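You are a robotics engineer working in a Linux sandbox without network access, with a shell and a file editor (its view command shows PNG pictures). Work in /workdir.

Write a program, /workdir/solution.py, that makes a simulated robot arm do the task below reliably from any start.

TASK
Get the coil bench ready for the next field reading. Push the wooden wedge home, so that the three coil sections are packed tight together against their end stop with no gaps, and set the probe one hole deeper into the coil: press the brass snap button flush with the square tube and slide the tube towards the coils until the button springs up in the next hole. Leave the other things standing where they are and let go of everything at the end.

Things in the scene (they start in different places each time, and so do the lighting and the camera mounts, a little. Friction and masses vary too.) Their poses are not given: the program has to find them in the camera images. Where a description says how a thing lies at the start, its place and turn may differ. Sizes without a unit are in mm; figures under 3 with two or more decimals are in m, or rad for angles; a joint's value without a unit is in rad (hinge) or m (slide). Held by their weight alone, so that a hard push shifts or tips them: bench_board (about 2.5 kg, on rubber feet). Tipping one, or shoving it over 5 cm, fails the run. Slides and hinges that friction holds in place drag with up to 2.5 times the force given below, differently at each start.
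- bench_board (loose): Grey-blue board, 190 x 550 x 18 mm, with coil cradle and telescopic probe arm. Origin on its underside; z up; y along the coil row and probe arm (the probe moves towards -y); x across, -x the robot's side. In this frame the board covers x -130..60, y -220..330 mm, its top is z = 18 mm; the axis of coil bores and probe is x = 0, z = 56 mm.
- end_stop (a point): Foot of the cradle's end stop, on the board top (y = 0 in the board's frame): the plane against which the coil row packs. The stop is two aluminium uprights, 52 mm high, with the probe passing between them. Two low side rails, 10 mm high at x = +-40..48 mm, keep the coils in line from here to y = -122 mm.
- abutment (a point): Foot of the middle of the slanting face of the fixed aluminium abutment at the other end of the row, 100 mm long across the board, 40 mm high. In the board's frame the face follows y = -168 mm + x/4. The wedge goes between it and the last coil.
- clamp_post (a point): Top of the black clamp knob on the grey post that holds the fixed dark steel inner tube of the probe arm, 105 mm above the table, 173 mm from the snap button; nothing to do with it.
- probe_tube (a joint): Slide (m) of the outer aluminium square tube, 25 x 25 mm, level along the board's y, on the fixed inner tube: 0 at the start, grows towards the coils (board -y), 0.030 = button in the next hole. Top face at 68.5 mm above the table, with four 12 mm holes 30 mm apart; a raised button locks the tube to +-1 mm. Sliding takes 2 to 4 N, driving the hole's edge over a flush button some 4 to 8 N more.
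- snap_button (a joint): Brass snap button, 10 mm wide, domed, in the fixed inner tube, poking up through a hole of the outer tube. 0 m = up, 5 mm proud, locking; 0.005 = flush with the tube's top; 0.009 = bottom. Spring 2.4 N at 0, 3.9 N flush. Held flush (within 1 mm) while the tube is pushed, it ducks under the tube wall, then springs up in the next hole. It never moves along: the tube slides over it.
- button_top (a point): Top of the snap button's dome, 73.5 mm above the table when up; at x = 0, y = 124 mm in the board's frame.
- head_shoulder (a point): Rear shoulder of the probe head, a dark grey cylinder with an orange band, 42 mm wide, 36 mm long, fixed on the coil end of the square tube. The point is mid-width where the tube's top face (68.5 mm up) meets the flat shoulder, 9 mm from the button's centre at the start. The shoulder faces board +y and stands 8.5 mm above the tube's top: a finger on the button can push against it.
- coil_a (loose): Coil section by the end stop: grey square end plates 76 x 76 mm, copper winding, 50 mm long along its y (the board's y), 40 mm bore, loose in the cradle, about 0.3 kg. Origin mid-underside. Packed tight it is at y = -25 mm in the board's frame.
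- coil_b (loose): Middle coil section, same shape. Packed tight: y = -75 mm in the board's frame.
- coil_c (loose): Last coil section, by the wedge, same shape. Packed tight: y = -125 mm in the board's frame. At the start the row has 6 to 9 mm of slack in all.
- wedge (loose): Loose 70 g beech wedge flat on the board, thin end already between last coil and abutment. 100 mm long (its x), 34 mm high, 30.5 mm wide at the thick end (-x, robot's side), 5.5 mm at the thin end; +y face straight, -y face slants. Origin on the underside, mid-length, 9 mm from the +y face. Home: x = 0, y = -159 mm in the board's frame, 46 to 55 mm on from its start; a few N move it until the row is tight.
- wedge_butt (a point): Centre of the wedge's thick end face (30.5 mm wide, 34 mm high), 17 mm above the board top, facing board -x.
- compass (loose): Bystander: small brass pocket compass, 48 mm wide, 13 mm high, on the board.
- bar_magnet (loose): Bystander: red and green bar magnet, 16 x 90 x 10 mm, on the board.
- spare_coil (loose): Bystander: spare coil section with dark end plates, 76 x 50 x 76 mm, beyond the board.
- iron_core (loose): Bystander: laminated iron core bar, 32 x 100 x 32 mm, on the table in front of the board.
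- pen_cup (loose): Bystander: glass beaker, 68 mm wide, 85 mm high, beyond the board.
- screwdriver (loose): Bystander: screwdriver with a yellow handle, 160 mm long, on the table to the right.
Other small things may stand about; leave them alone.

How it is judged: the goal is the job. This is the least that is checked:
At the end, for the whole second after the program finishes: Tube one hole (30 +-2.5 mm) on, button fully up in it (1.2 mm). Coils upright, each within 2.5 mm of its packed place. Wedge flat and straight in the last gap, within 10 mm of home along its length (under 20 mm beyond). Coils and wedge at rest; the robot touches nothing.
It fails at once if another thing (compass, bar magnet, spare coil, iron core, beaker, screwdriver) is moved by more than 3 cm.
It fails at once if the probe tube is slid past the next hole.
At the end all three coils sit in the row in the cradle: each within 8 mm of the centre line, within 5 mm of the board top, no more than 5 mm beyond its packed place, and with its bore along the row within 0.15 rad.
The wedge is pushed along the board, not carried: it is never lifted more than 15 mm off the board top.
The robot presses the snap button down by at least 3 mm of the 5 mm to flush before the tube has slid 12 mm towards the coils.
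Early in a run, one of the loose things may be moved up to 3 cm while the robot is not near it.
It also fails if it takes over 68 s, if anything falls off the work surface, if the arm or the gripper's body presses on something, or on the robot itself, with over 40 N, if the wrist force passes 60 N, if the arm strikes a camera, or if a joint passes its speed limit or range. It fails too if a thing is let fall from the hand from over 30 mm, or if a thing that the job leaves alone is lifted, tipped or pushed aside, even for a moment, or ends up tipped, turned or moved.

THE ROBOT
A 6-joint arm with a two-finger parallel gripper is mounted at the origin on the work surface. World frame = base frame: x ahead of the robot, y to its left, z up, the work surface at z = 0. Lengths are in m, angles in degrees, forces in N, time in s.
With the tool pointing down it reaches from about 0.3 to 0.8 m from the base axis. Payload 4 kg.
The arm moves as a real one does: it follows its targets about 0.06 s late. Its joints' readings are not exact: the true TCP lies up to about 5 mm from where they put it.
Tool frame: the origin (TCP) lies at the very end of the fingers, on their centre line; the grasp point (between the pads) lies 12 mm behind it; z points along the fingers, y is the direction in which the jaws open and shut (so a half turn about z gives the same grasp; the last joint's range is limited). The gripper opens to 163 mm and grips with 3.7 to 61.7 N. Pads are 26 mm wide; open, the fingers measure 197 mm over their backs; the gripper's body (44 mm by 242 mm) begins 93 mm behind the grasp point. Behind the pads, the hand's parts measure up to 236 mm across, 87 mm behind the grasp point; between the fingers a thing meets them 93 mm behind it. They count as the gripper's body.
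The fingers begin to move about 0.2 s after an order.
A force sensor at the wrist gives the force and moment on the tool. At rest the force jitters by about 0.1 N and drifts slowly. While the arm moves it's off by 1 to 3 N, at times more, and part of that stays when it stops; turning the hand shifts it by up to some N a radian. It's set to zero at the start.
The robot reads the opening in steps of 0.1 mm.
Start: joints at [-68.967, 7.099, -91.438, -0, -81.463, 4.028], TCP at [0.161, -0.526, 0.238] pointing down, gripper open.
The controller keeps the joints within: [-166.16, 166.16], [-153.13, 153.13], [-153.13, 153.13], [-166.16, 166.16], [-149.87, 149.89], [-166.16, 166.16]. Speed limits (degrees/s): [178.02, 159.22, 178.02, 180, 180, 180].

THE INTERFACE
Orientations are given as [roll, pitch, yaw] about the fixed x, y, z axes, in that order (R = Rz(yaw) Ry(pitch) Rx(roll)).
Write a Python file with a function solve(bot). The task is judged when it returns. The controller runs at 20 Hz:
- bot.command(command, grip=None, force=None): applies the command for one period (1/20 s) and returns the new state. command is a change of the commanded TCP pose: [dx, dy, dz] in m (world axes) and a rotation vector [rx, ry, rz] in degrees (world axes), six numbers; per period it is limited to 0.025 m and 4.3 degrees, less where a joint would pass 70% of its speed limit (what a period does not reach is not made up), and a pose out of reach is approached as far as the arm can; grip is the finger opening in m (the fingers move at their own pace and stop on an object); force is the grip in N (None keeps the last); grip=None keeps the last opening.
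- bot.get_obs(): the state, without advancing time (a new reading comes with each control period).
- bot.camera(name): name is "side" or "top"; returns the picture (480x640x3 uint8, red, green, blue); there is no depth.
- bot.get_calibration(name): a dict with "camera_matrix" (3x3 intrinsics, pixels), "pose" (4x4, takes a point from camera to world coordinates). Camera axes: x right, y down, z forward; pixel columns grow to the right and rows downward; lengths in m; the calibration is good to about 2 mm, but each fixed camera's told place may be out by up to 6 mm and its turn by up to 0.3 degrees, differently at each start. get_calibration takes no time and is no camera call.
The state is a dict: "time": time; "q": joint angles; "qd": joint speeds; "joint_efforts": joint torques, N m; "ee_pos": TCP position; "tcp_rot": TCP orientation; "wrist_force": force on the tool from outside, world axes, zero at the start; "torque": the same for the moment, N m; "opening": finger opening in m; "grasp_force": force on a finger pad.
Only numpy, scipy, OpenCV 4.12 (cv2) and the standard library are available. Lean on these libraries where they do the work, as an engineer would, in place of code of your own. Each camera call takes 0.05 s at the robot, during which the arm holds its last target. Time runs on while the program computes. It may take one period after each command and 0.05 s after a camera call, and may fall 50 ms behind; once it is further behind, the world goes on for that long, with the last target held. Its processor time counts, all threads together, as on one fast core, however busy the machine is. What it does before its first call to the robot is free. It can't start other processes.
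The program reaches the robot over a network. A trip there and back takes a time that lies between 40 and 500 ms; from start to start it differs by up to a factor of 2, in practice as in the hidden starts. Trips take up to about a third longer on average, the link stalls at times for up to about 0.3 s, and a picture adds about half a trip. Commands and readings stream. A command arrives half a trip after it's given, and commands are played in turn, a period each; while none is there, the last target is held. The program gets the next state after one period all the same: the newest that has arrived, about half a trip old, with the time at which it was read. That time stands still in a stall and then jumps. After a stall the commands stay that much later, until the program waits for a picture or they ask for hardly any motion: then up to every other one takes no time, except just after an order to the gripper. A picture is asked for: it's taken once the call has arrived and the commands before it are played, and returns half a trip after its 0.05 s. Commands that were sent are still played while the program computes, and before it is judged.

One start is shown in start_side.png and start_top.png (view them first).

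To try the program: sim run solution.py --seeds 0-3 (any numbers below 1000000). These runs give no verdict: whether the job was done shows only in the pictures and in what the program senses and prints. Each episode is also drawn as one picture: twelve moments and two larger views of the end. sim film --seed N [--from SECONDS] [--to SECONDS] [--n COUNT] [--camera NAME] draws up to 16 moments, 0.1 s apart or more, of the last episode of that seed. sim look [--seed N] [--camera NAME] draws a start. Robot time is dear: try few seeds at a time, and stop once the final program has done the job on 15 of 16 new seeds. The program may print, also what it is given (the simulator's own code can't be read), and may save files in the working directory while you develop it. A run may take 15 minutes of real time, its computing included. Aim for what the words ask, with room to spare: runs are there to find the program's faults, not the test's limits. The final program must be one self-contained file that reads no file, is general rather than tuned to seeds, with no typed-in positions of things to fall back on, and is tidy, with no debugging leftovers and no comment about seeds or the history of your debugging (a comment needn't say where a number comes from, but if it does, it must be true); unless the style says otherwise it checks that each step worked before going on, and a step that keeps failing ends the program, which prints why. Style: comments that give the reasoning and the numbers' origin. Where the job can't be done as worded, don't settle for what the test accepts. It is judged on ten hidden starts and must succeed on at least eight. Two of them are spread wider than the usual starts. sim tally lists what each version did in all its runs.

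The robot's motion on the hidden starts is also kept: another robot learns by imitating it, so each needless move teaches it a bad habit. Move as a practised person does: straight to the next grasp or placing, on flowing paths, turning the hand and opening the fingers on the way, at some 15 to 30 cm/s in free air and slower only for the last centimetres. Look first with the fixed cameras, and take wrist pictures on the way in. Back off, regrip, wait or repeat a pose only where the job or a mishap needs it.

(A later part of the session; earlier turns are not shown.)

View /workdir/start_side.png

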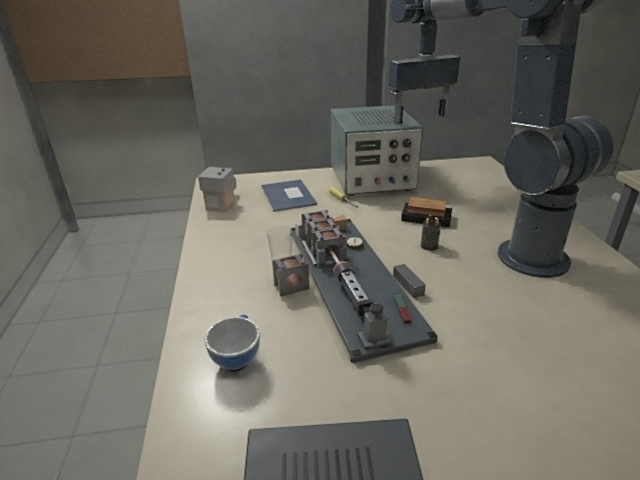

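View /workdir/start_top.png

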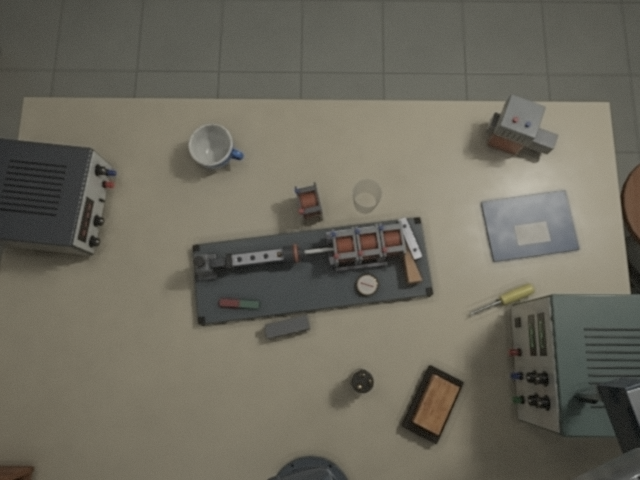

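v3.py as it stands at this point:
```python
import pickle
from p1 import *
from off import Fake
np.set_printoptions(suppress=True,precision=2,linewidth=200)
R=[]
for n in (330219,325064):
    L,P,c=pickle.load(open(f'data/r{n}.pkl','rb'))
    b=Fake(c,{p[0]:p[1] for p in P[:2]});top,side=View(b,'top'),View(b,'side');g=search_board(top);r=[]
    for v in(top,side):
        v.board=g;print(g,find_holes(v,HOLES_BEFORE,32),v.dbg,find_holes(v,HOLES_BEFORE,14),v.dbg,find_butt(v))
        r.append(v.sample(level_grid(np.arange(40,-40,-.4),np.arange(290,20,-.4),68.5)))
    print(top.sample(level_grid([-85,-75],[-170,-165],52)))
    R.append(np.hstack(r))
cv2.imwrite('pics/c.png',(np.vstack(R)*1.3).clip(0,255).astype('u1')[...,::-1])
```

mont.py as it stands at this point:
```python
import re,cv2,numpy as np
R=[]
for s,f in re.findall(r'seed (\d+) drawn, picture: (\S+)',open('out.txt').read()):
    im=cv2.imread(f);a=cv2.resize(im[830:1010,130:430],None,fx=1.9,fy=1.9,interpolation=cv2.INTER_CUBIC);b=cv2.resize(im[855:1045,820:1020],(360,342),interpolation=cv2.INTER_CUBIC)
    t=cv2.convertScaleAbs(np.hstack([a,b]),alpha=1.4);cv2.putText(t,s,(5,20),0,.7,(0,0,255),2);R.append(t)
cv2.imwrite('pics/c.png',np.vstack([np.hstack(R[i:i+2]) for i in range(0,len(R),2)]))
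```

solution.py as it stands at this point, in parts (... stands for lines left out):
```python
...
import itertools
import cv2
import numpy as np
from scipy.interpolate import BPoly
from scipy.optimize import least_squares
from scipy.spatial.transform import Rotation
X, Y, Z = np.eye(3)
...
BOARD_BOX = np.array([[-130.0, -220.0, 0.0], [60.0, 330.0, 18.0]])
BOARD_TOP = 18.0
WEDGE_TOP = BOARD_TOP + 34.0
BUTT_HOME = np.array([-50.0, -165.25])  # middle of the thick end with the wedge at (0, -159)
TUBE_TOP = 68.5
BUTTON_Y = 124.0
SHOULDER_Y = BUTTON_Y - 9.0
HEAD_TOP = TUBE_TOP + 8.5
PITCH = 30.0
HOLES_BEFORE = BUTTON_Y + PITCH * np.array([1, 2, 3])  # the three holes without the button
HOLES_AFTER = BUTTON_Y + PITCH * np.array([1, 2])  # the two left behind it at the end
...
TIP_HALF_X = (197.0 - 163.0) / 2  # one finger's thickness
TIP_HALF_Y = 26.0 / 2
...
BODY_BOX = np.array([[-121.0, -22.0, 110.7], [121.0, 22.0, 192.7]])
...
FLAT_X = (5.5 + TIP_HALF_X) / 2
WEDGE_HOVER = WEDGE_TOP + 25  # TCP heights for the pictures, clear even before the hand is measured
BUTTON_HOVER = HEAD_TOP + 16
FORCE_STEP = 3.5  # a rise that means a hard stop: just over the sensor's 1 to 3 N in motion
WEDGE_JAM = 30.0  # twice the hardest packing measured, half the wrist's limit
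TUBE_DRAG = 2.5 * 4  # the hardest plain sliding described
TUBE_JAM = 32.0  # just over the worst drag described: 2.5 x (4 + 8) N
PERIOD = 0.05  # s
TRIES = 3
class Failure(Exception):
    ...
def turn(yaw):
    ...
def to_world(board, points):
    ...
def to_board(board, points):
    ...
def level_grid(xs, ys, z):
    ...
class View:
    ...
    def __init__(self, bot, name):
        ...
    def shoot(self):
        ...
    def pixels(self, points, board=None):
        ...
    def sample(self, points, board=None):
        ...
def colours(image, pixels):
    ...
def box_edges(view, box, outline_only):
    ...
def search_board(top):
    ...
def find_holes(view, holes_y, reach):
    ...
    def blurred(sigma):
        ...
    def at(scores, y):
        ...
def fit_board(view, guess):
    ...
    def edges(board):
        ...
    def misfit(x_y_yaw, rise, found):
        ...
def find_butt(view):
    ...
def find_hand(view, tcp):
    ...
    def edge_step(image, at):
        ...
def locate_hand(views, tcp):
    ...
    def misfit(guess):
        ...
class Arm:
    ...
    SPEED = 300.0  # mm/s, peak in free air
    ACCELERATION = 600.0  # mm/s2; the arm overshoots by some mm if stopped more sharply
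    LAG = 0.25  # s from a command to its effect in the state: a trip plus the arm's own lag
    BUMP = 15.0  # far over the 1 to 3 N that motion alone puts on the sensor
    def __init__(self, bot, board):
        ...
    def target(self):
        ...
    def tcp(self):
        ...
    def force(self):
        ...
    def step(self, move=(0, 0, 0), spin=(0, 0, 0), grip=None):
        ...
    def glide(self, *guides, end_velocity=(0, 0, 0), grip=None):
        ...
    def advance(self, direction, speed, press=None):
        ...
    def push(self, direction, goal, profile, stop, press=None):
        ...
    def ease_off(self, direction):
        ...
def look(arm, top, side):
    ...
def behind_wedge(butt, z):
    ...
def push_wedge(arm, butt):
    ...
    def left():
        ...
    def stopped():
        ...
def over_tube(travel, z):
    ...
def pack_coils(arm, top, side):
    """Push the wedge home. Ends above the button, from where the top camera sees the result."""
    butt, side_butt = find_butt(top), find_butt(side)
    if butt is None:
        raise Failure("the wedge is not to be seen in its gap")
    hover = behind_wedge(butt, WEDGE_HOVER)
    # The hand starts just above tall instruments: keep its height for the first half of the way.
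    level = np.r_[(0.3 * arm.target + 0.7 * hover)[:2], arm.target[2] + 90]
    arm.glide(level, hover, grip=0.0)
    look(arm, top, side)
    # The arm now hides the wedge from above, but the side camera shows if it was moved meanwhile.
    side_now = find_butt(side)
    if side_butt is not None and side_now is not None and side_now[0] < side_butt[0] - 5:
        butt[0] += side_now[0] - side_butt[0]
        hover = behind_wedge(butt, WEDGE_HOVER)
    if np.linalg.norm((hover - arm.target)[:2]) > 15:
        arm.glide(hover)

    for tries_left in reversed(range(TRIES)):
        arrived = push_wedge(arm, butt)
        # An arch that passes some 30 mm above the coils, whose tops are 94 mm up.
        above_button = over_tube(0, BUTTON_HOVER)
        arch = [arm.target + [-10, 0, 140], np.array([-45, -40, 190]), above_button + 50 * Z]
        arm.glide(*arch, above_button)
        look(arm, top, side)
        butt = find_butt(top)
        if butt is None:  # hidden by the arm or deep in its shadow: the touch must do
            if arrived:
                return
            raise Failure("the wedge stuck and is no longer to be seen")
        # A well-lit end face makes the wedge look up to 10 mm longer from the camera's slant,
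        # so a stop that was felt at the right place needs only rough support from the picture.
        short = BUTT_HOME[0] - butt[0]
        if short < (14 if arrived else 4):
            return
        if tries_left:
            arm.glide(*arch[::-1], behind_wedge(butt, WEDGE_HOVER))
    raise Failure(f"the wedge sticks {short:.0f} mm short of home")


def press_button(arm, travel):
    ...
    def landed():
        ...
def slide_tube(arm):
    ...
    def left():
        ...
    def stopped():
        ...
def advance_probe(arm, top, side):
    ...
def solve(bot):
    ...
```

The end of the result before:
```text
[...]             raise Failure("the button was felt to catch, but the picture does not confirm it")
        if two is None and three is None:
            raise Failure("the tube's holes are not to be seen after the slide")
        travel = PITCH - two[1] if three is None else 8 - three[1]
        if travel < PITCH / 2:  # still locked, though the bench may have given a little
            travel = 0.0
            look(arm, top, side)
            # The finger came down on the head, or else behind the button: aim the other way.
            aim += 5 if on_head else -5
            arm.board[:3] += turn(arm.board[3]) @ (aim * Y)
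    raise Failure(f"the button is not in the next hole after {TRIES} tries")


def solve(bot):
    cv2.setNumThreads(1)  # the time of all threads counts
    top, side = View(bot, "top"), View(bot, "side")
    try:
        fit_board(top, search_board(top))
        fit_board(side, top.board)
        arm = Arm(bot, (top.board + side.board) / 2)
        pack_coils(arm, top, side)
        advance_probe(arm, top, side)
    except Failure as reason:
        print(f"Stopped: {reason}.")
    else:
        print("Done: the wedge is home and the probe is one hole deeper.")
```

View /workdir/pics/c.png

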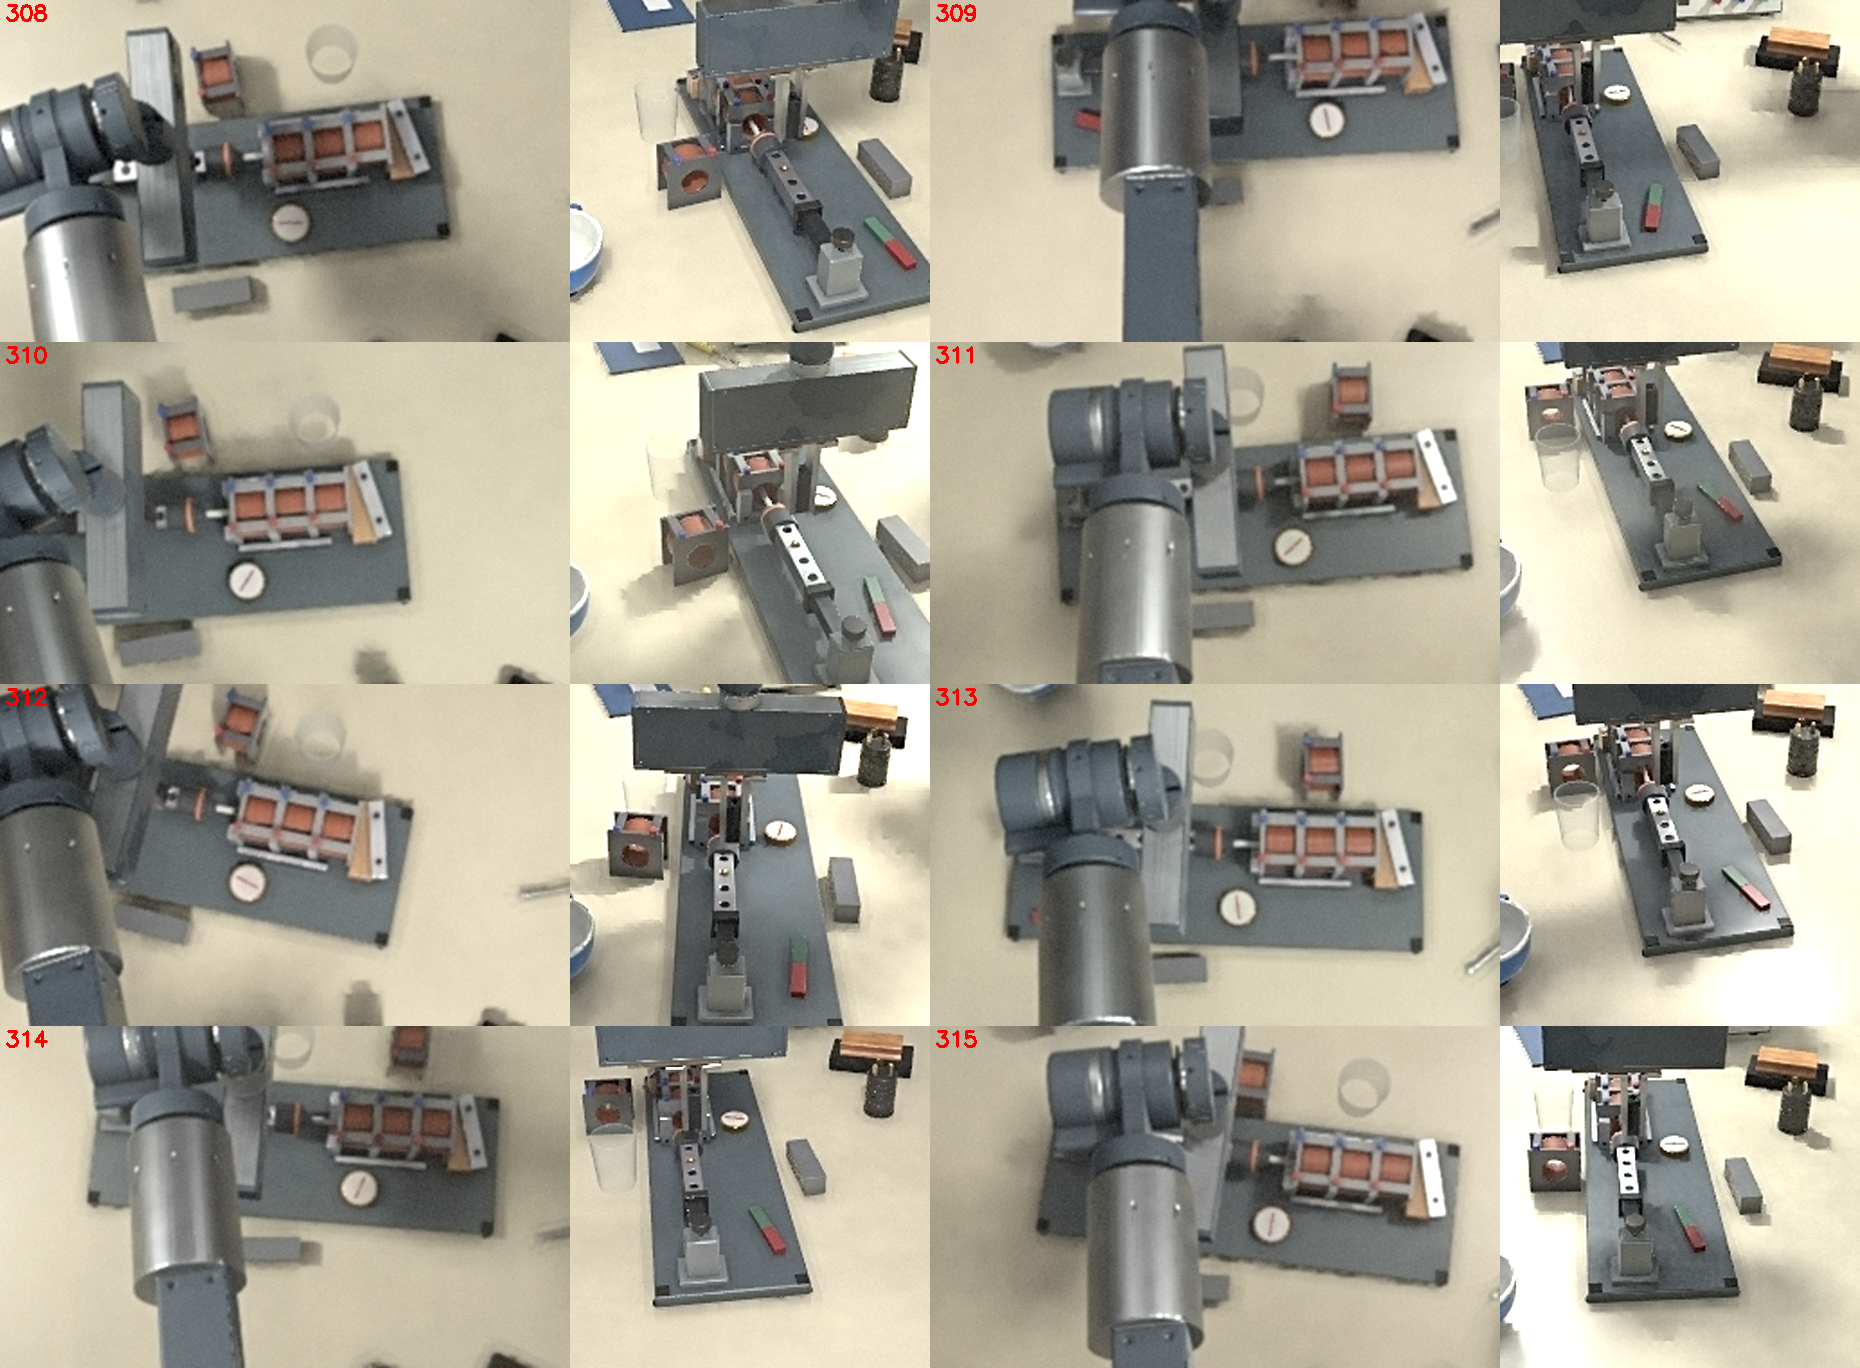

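```bash
cd /workdir; ls -tr pics | grep film | tr '\n' ' '; cat > v6.py <<'E'
import pickle,cv2,numpy as np
R=[]
for s,n in ((0,332736),(1,315230),(2,326660),(3,339689),(4,316286),(7,312027),(9,325596),(101,330219),(102,325064)):
    L,P,c=pickle.load(open(f'data/r{n}.pkl','rb'));T=[cv2.cvtColor(p[1],cv2.COLOR_RGB2GRAY) for p in P if p[0]=='top']
    im=np.dstack([T[0],T[0],T[-1]]).copy();cv2.putText(im,str(s),(5,25),0,.8,(0,255,255),2);R.append(im)
cv2.imwrite('pics/c.png',np.vstack([np.hstack(R[i:i+3]) for i in(0,3,6)]))
E
python3 v6.py
```

View /workdir/pics/c.png

```text
film_5_0.png film_13_4.png film_13_5.png film_13_6.png film_13_7.png film_13_8.png film_13_9.png film_13_10.png film_13_11.png film_14_0.png film_18_1.png film_18_2.png film_18_3.png film_18_4.png film_22_0.png film_22_2.png film_22_7.png film_22_9.png film_26_5.png film_26_6.png film_26_8.png film_26_10.png film_28_6.png film_28_7.png film_36_100.png film_36_101.png film_36_103.png film_36_104.png film_36_105.png film_36_106.png film_36_107.png film_38_101.png film_80_101.png film_80_102.png film_88_300.png film_88_301.png film_88_302.png film_88_303.png film_88_304.png film_88_305.png film_88_306.png film_88_307.png film_96_308.png film_96_309.png film_96_310.png film_96_311.png film_96_312.png film_96_313.png film_96_314.png film_96_315.png
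```

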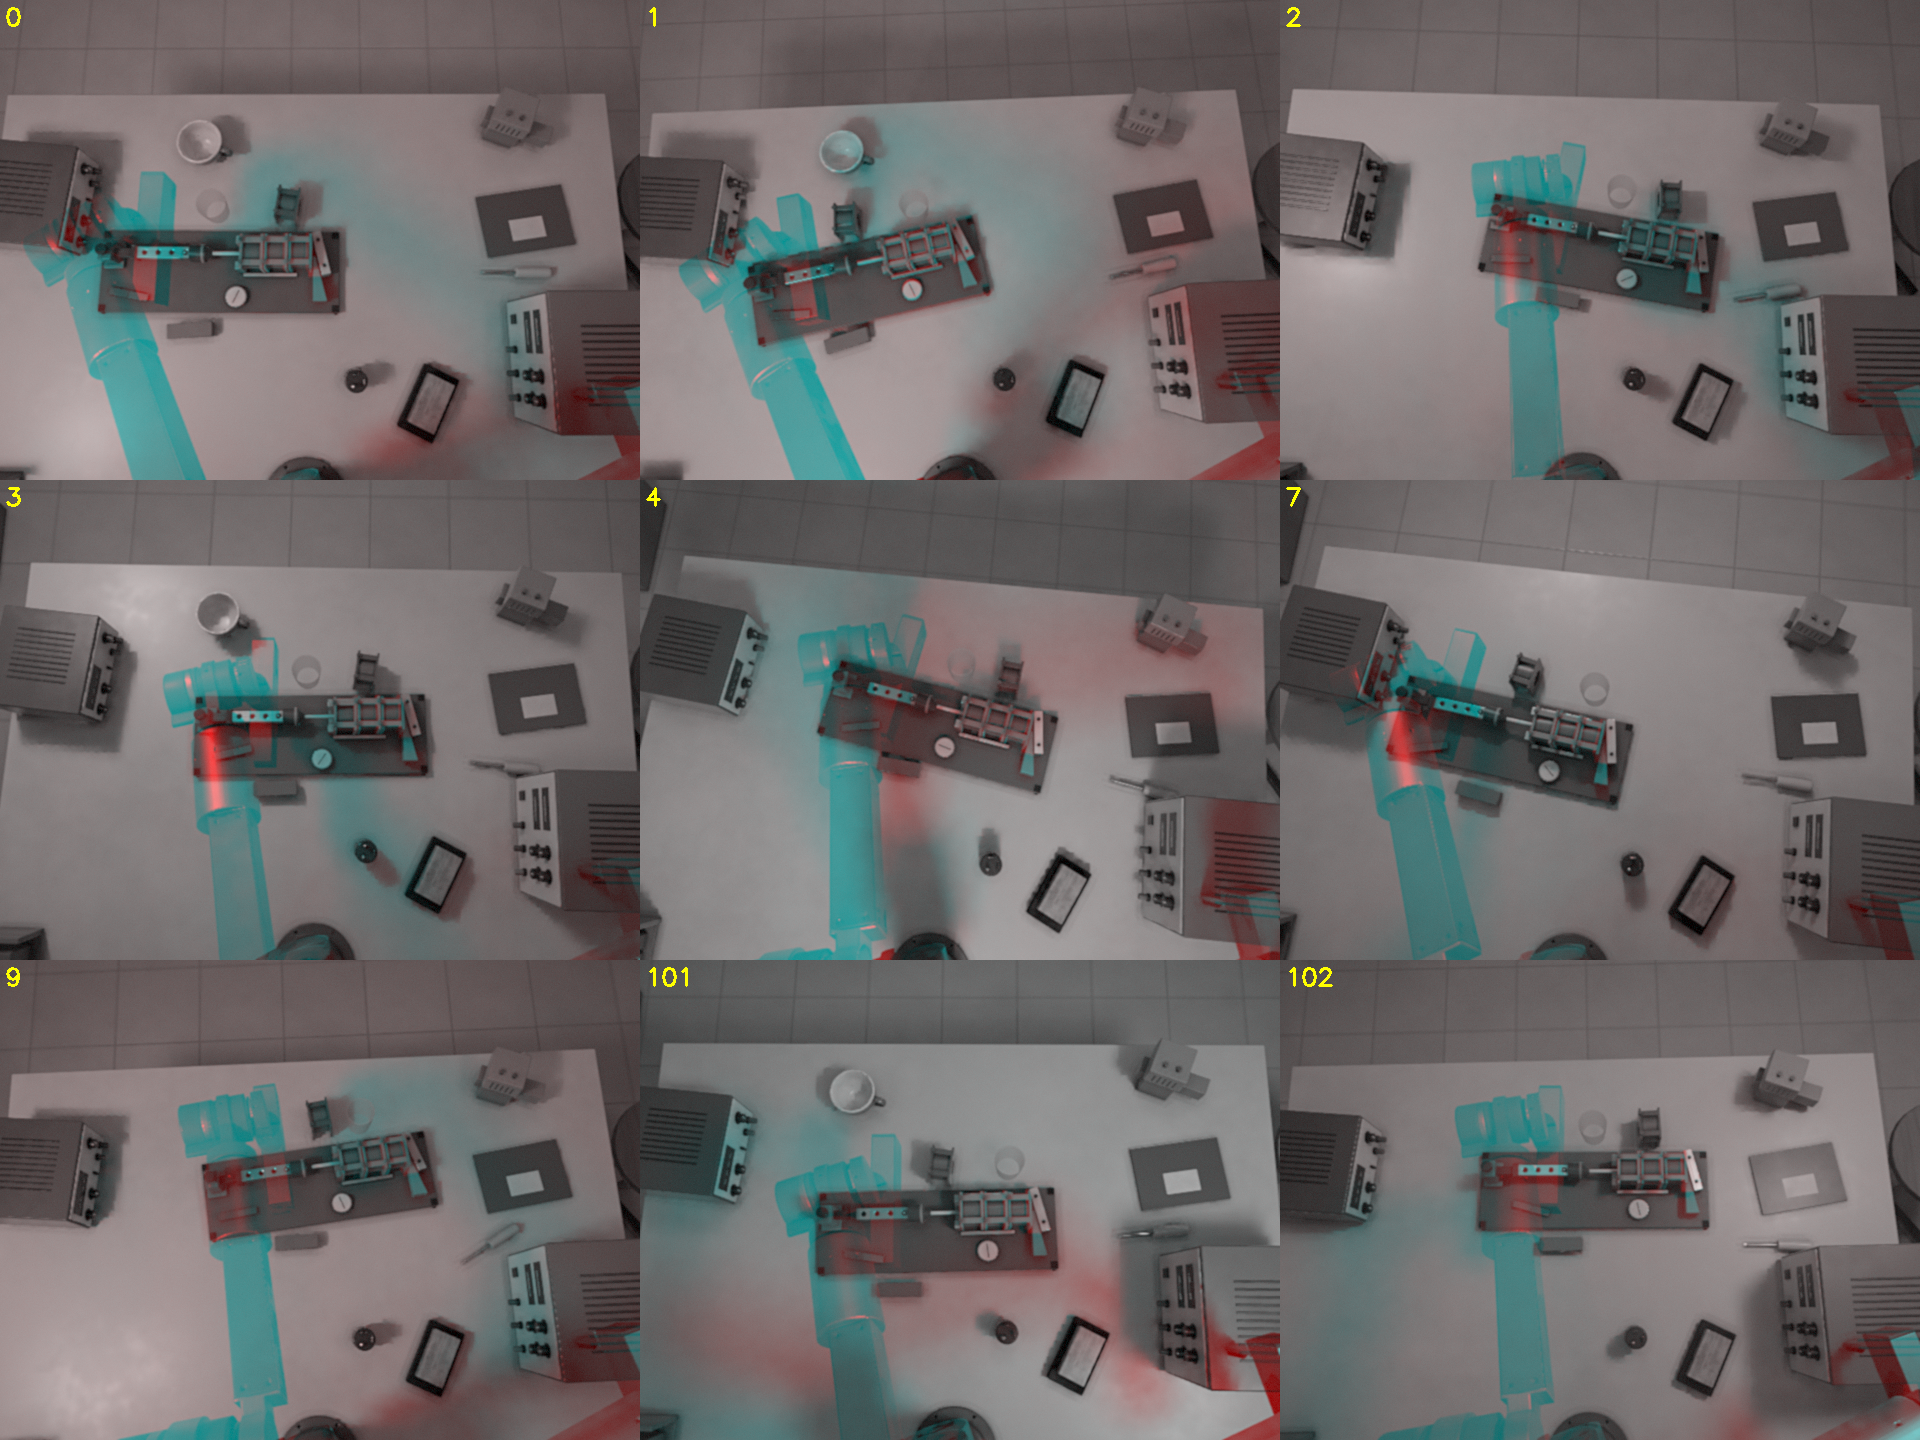

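```bash
cd /workdir; python3 - <<'E'
import cv2,numpy as np
R=[]
for n in '18_1 18_2 18_3 18_4 22_0 22_2 22_7 22_9 38_101 36_101 80_101 80_102'.split():
    im=cv2.imread(f'pics/film_{n}.png')[675:,:600].copy();cv2.putText(im,n,(100,25),0,.8,(0,255,255),2);R.append(im)
cv2.imwrite('pics/c.png',cv2.convertScaleAbs(np.vstack([np.hstack(R[i:i+3]) for i in(0,3,6,9)]),alpha=1.3))
E
```

View /workdir/pics/c.png

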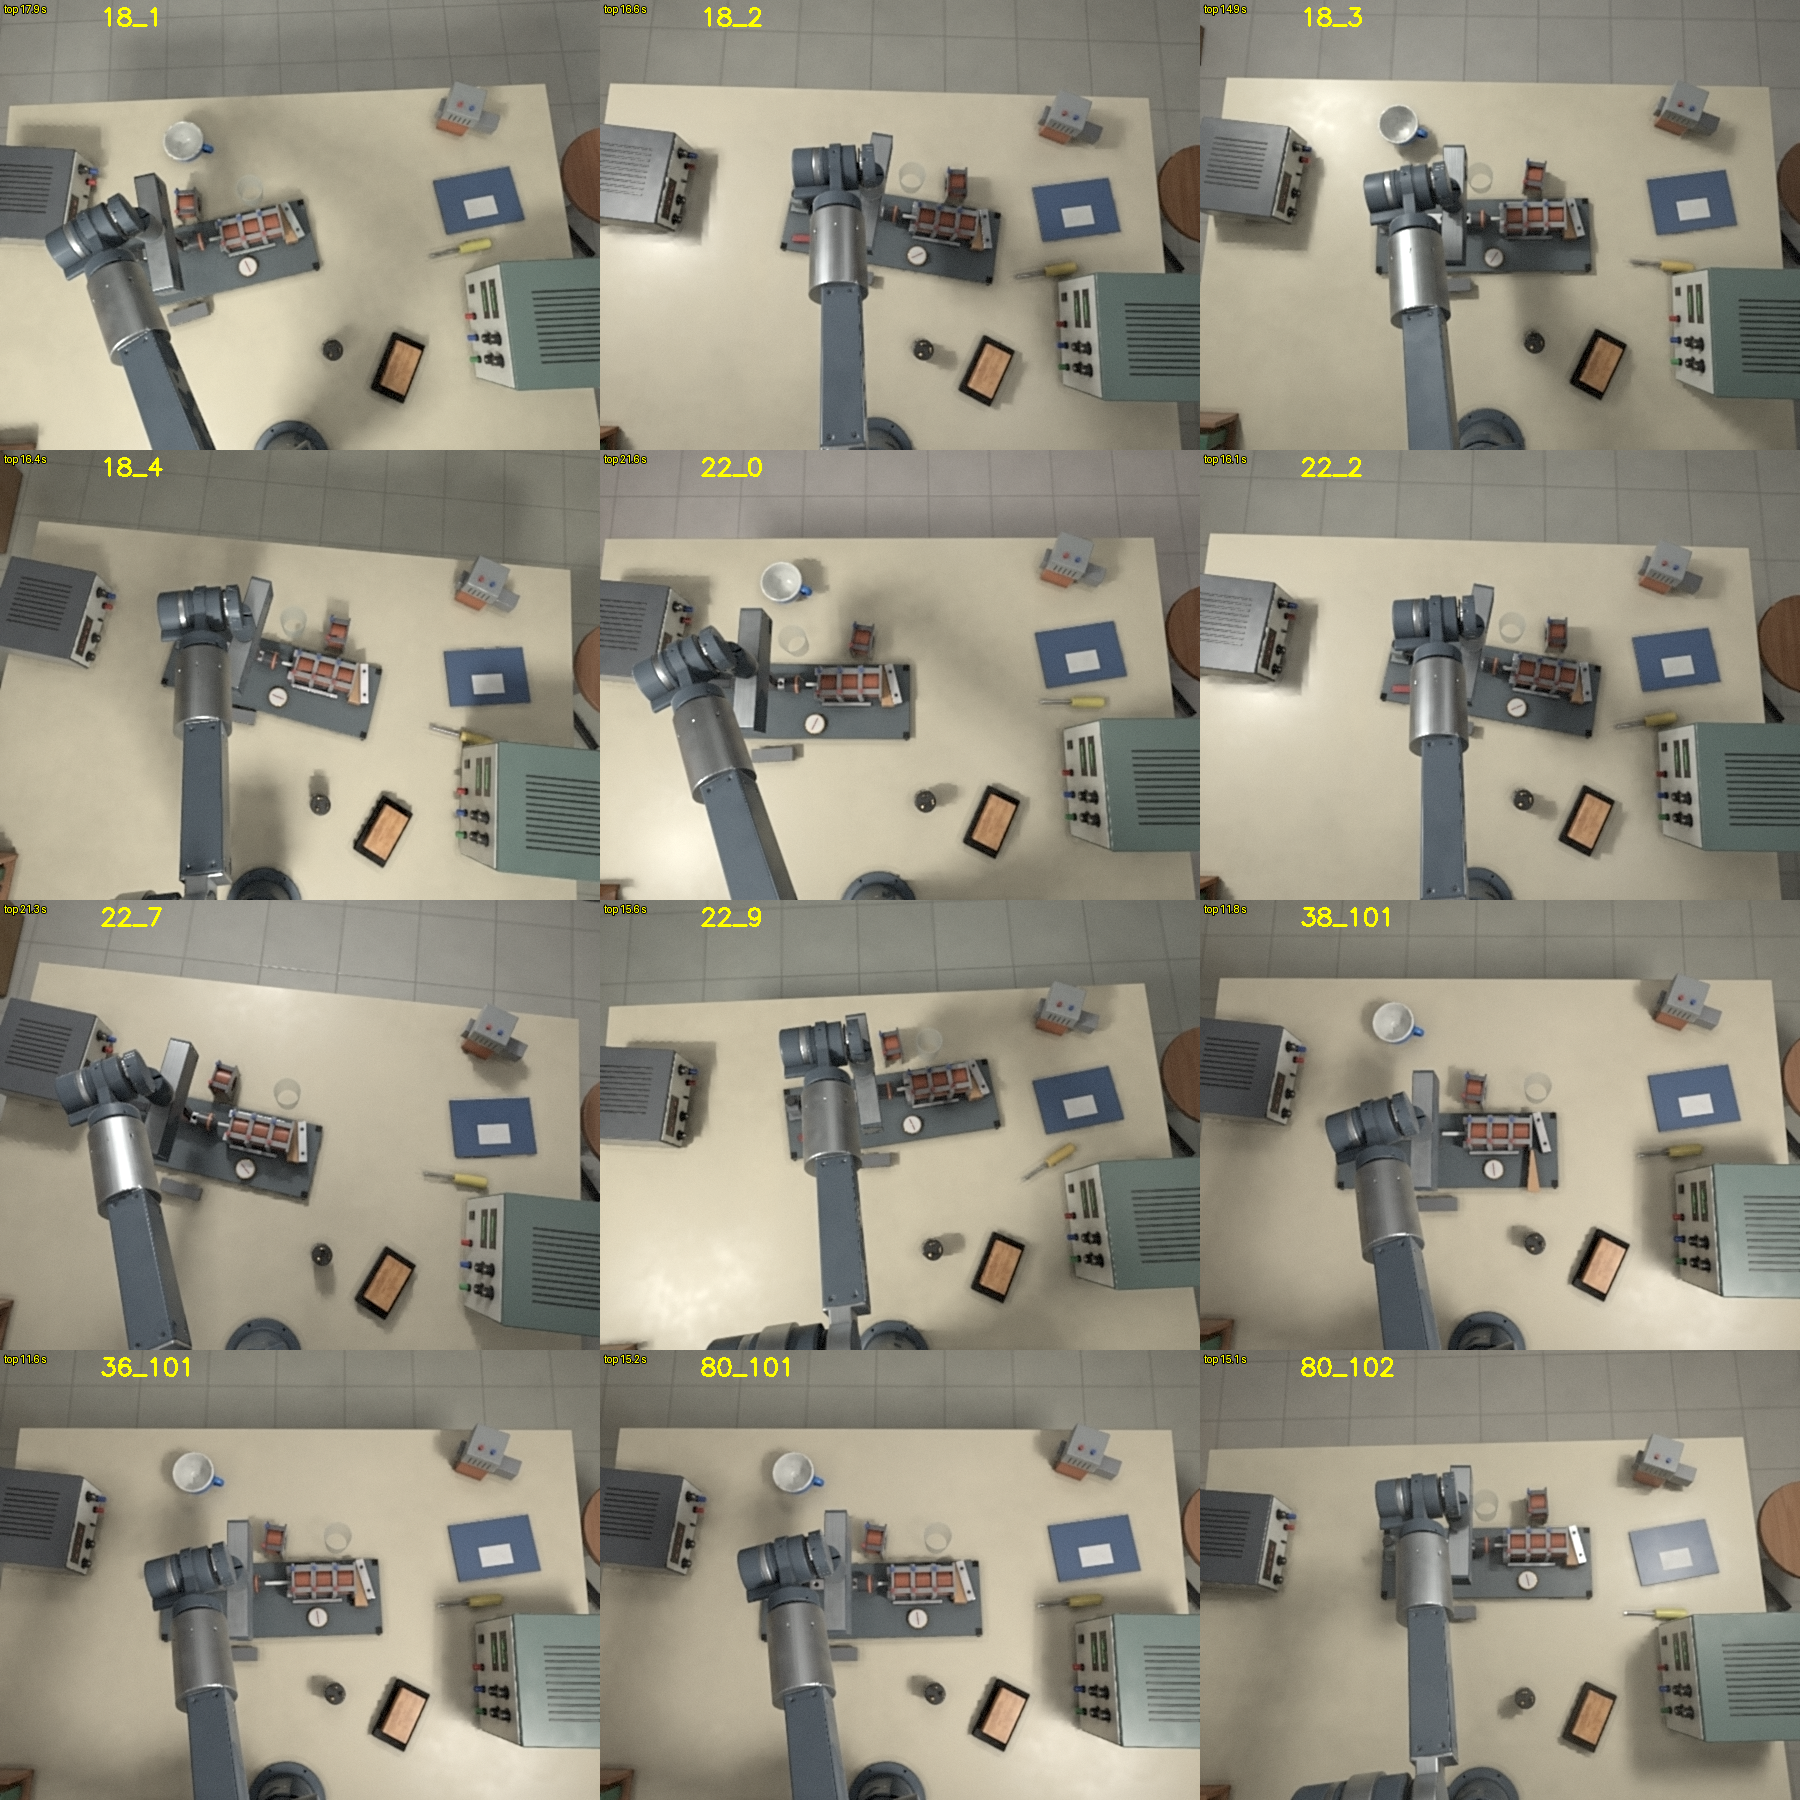

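View /workdir/pics/film_38_101.png

```bash
cd /workdir; python3 - <<'E'
import pickle,glob,numpy as np
np.set_printoptions(suppress=True,precision=1)
for f in sorted(glob.glob('data/r*.pkl')):
    L,P,c=pickle.load(open(f,'rb'));i=max(k for k,l in enumerate(L) if l[0]=='wedge');j=min(k for k,l in enumerate(L) if l[0]=='press')
    A=np.array([l[1] for l in L[i:j]]);t=np.linspace(0,len(A)-1,800);p=np.array([np.interp(t,range(len(A)),A[:,k]) for k in(4,5,6)]).T
    m=(p[:,0]+17>-38)&(p[:,1]+13>-150)&(p[:,1]-13<0)
    d=np.linalg.norm(np.maximum(0,np.c_[-38-p[:,0]-17,np.maximum(-150-p[:,1]-13,p[:,1]-13),p[:,2]-94]),axis=1)
    print(f,'over coils',round(p[m,2].min()-94,1),'min dist',round(d.min(),1),'transit F',np.abs(A[8:,7:]).max(0))
print(p[::40])
E
```

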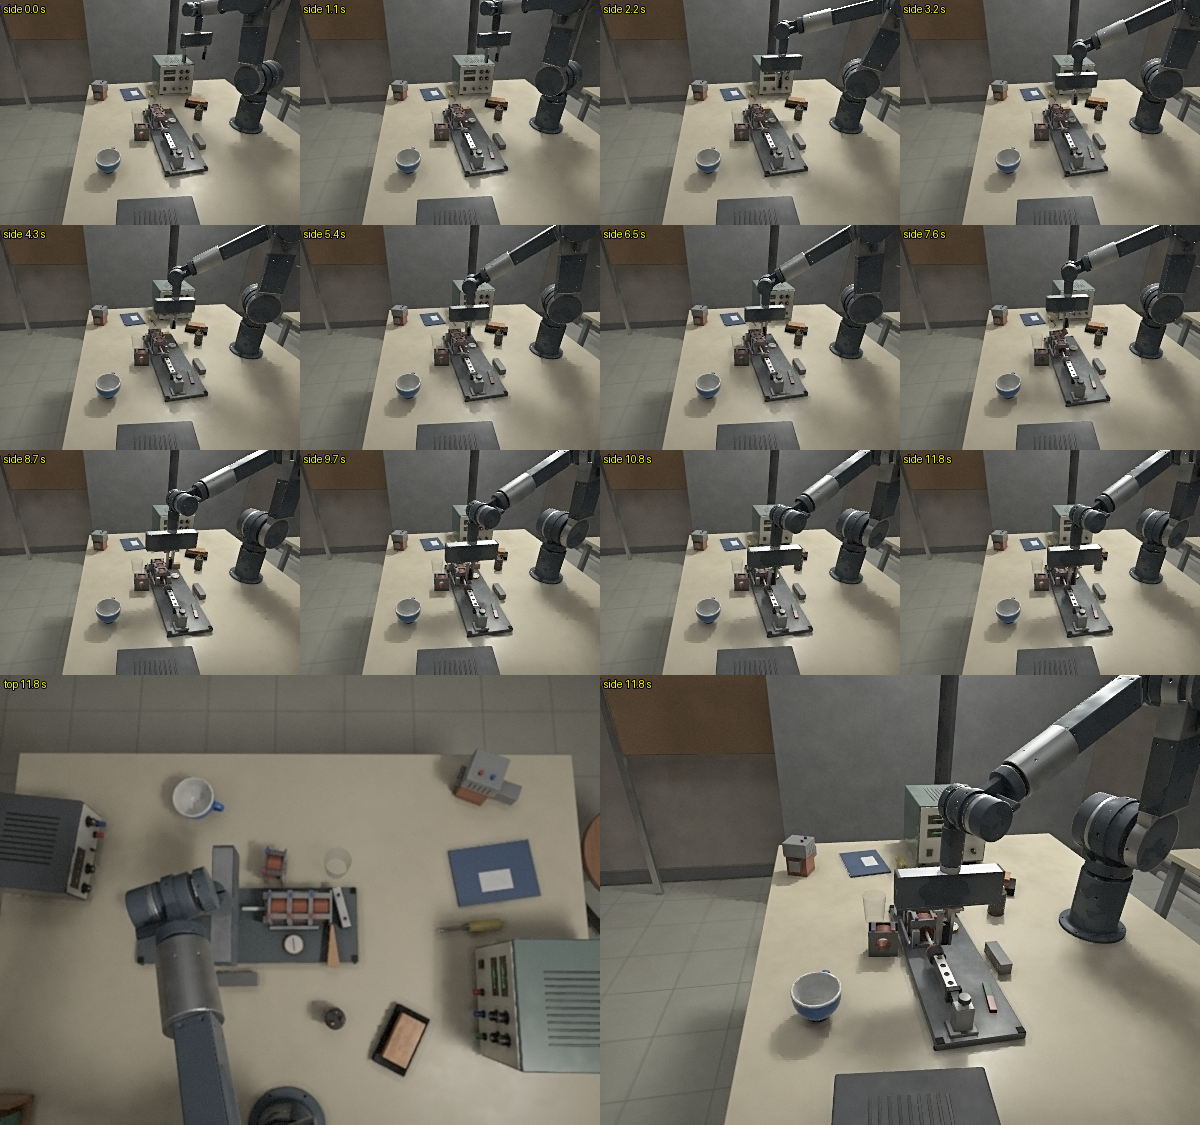

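```text
data/r312027.pkl over coils 43.2 min dist 11.2 transit F [1.5 2.4 1.7]
data/r315230.pkl over coils 38.4 min dist 6.1 transit F [1.6 1.9 1.7]
data/r316286.pkl over coils 42.5 min dist 10.7 transit F [2.9 2.5 1.9]
data/r325064.pkl over coils 44.5 min dist 13.1 transit F [2.4 1.6 2.5]
data/r325184.pkl over coils 42.8 min dist 11.5 transit F [2.1 1.9 1.5]
data/r325596.pkl over coils 44.1 min dist 13.3 transit F [2.3 3.  2.2]
data/r326660.pkl over coils 44.0 min dist 12.5 transit F [2.1 2.2 2.5]
data/r330219.pkl over coils 44.4 min dist 12.8 transit F [2.6 2.5 1.6]
data/r332736.pkl over coils 45.0 min dist 12.5 transit F [1.9 2.3 2.2]
data/r339689.pkl over coils 43.0 min dist 11.2 transit F [1.6 3.  2. ]
data/r347183.pkl over coils 44.1 min dist 12.6 transit F [2.2 2.2 2.2]
data/r352037.pkl over coils 42.1 min dist 9.5 transit F [2.2 1.8 2.4]
data/r352350.pkl over coils 43.7 min dist 12.6 transit F [1.5 2.3 1.8]
[[ -67.7 -162.7   30. ]
 [ -67.8 -162.6   30.3]
 [ -67.8 -162.8   34.2]
 [ -69.5 -162.2   45.3]
 [ -71.1 -158.8   64. ]
 [ -70.6 -148.8   82.8]
 [ -67.4 -135.2  100.4]
 [ -63.2 -116.4  117.2]
 [ -59.   -95.3  129.6]
 [ -53.6  -69.4  139.7]
 [ -47.7  -40.8  146. ]
 [ -41.9  -13.8  148.1]
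 [ -35.7   16.6  148.7]
 [ -30.6   43.   145.6]
 [ -25.1   69.2  138.6]
 [ -20.4   90.2  130.3]
 [ -16.7  106.8  120.4]
 [ -13.9  120.3  109.7]
 [ -12.2  127.5  102.3]
 [ -10.5  131.3   97.2]]
```

```bash
cd /workdir; cp solution.py /tmp/old.py; sed -i 's/passes some 30 mm above/passes some 40 mm above/' solution.py; python3 -c "
import ast;print('same code:',ast.dump(ast.parse(open('solution.py').read()))==ast.dump(ast.parse(open('/tmp/old.py').read())))"; sim run solution.py --seeds 316; mkdir -p scratch; for f in *.py *.sh out.txt data; do [ $f != solution.py ] && mv $f scratch/; done; rm -rf __pycache__; sim tally | tail -2; ls
```

```text
same code: True
seed 316: ran (14.77 s, 0.05 s of it while the program computed)
  peaks (forces smoothed over 0.04 s; joint_speed as a share of its limit): {'wrist_N': 22.49, 'joint_speed': 0.26}
  printed:
    Done: the wedge is home and the probe is one hole deeper.
seed 316 drawn, picture: /workdir/pics/film_97_316.png
1 run
version 9, solution.py: 16 runs, on seeds 300-315; peak wrist force 25 N, highest fall 0 mm, largest shift of a thing to be left alone 1 mm
version 10, solution.py as it stands: 1 runs, on seeds 316; peak wrist force 22 N, highest fall 0 mm, largest shift of a thing to be left alone 0 mm
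pics
scratch
solution.py
start_side.png
start_top.png
```

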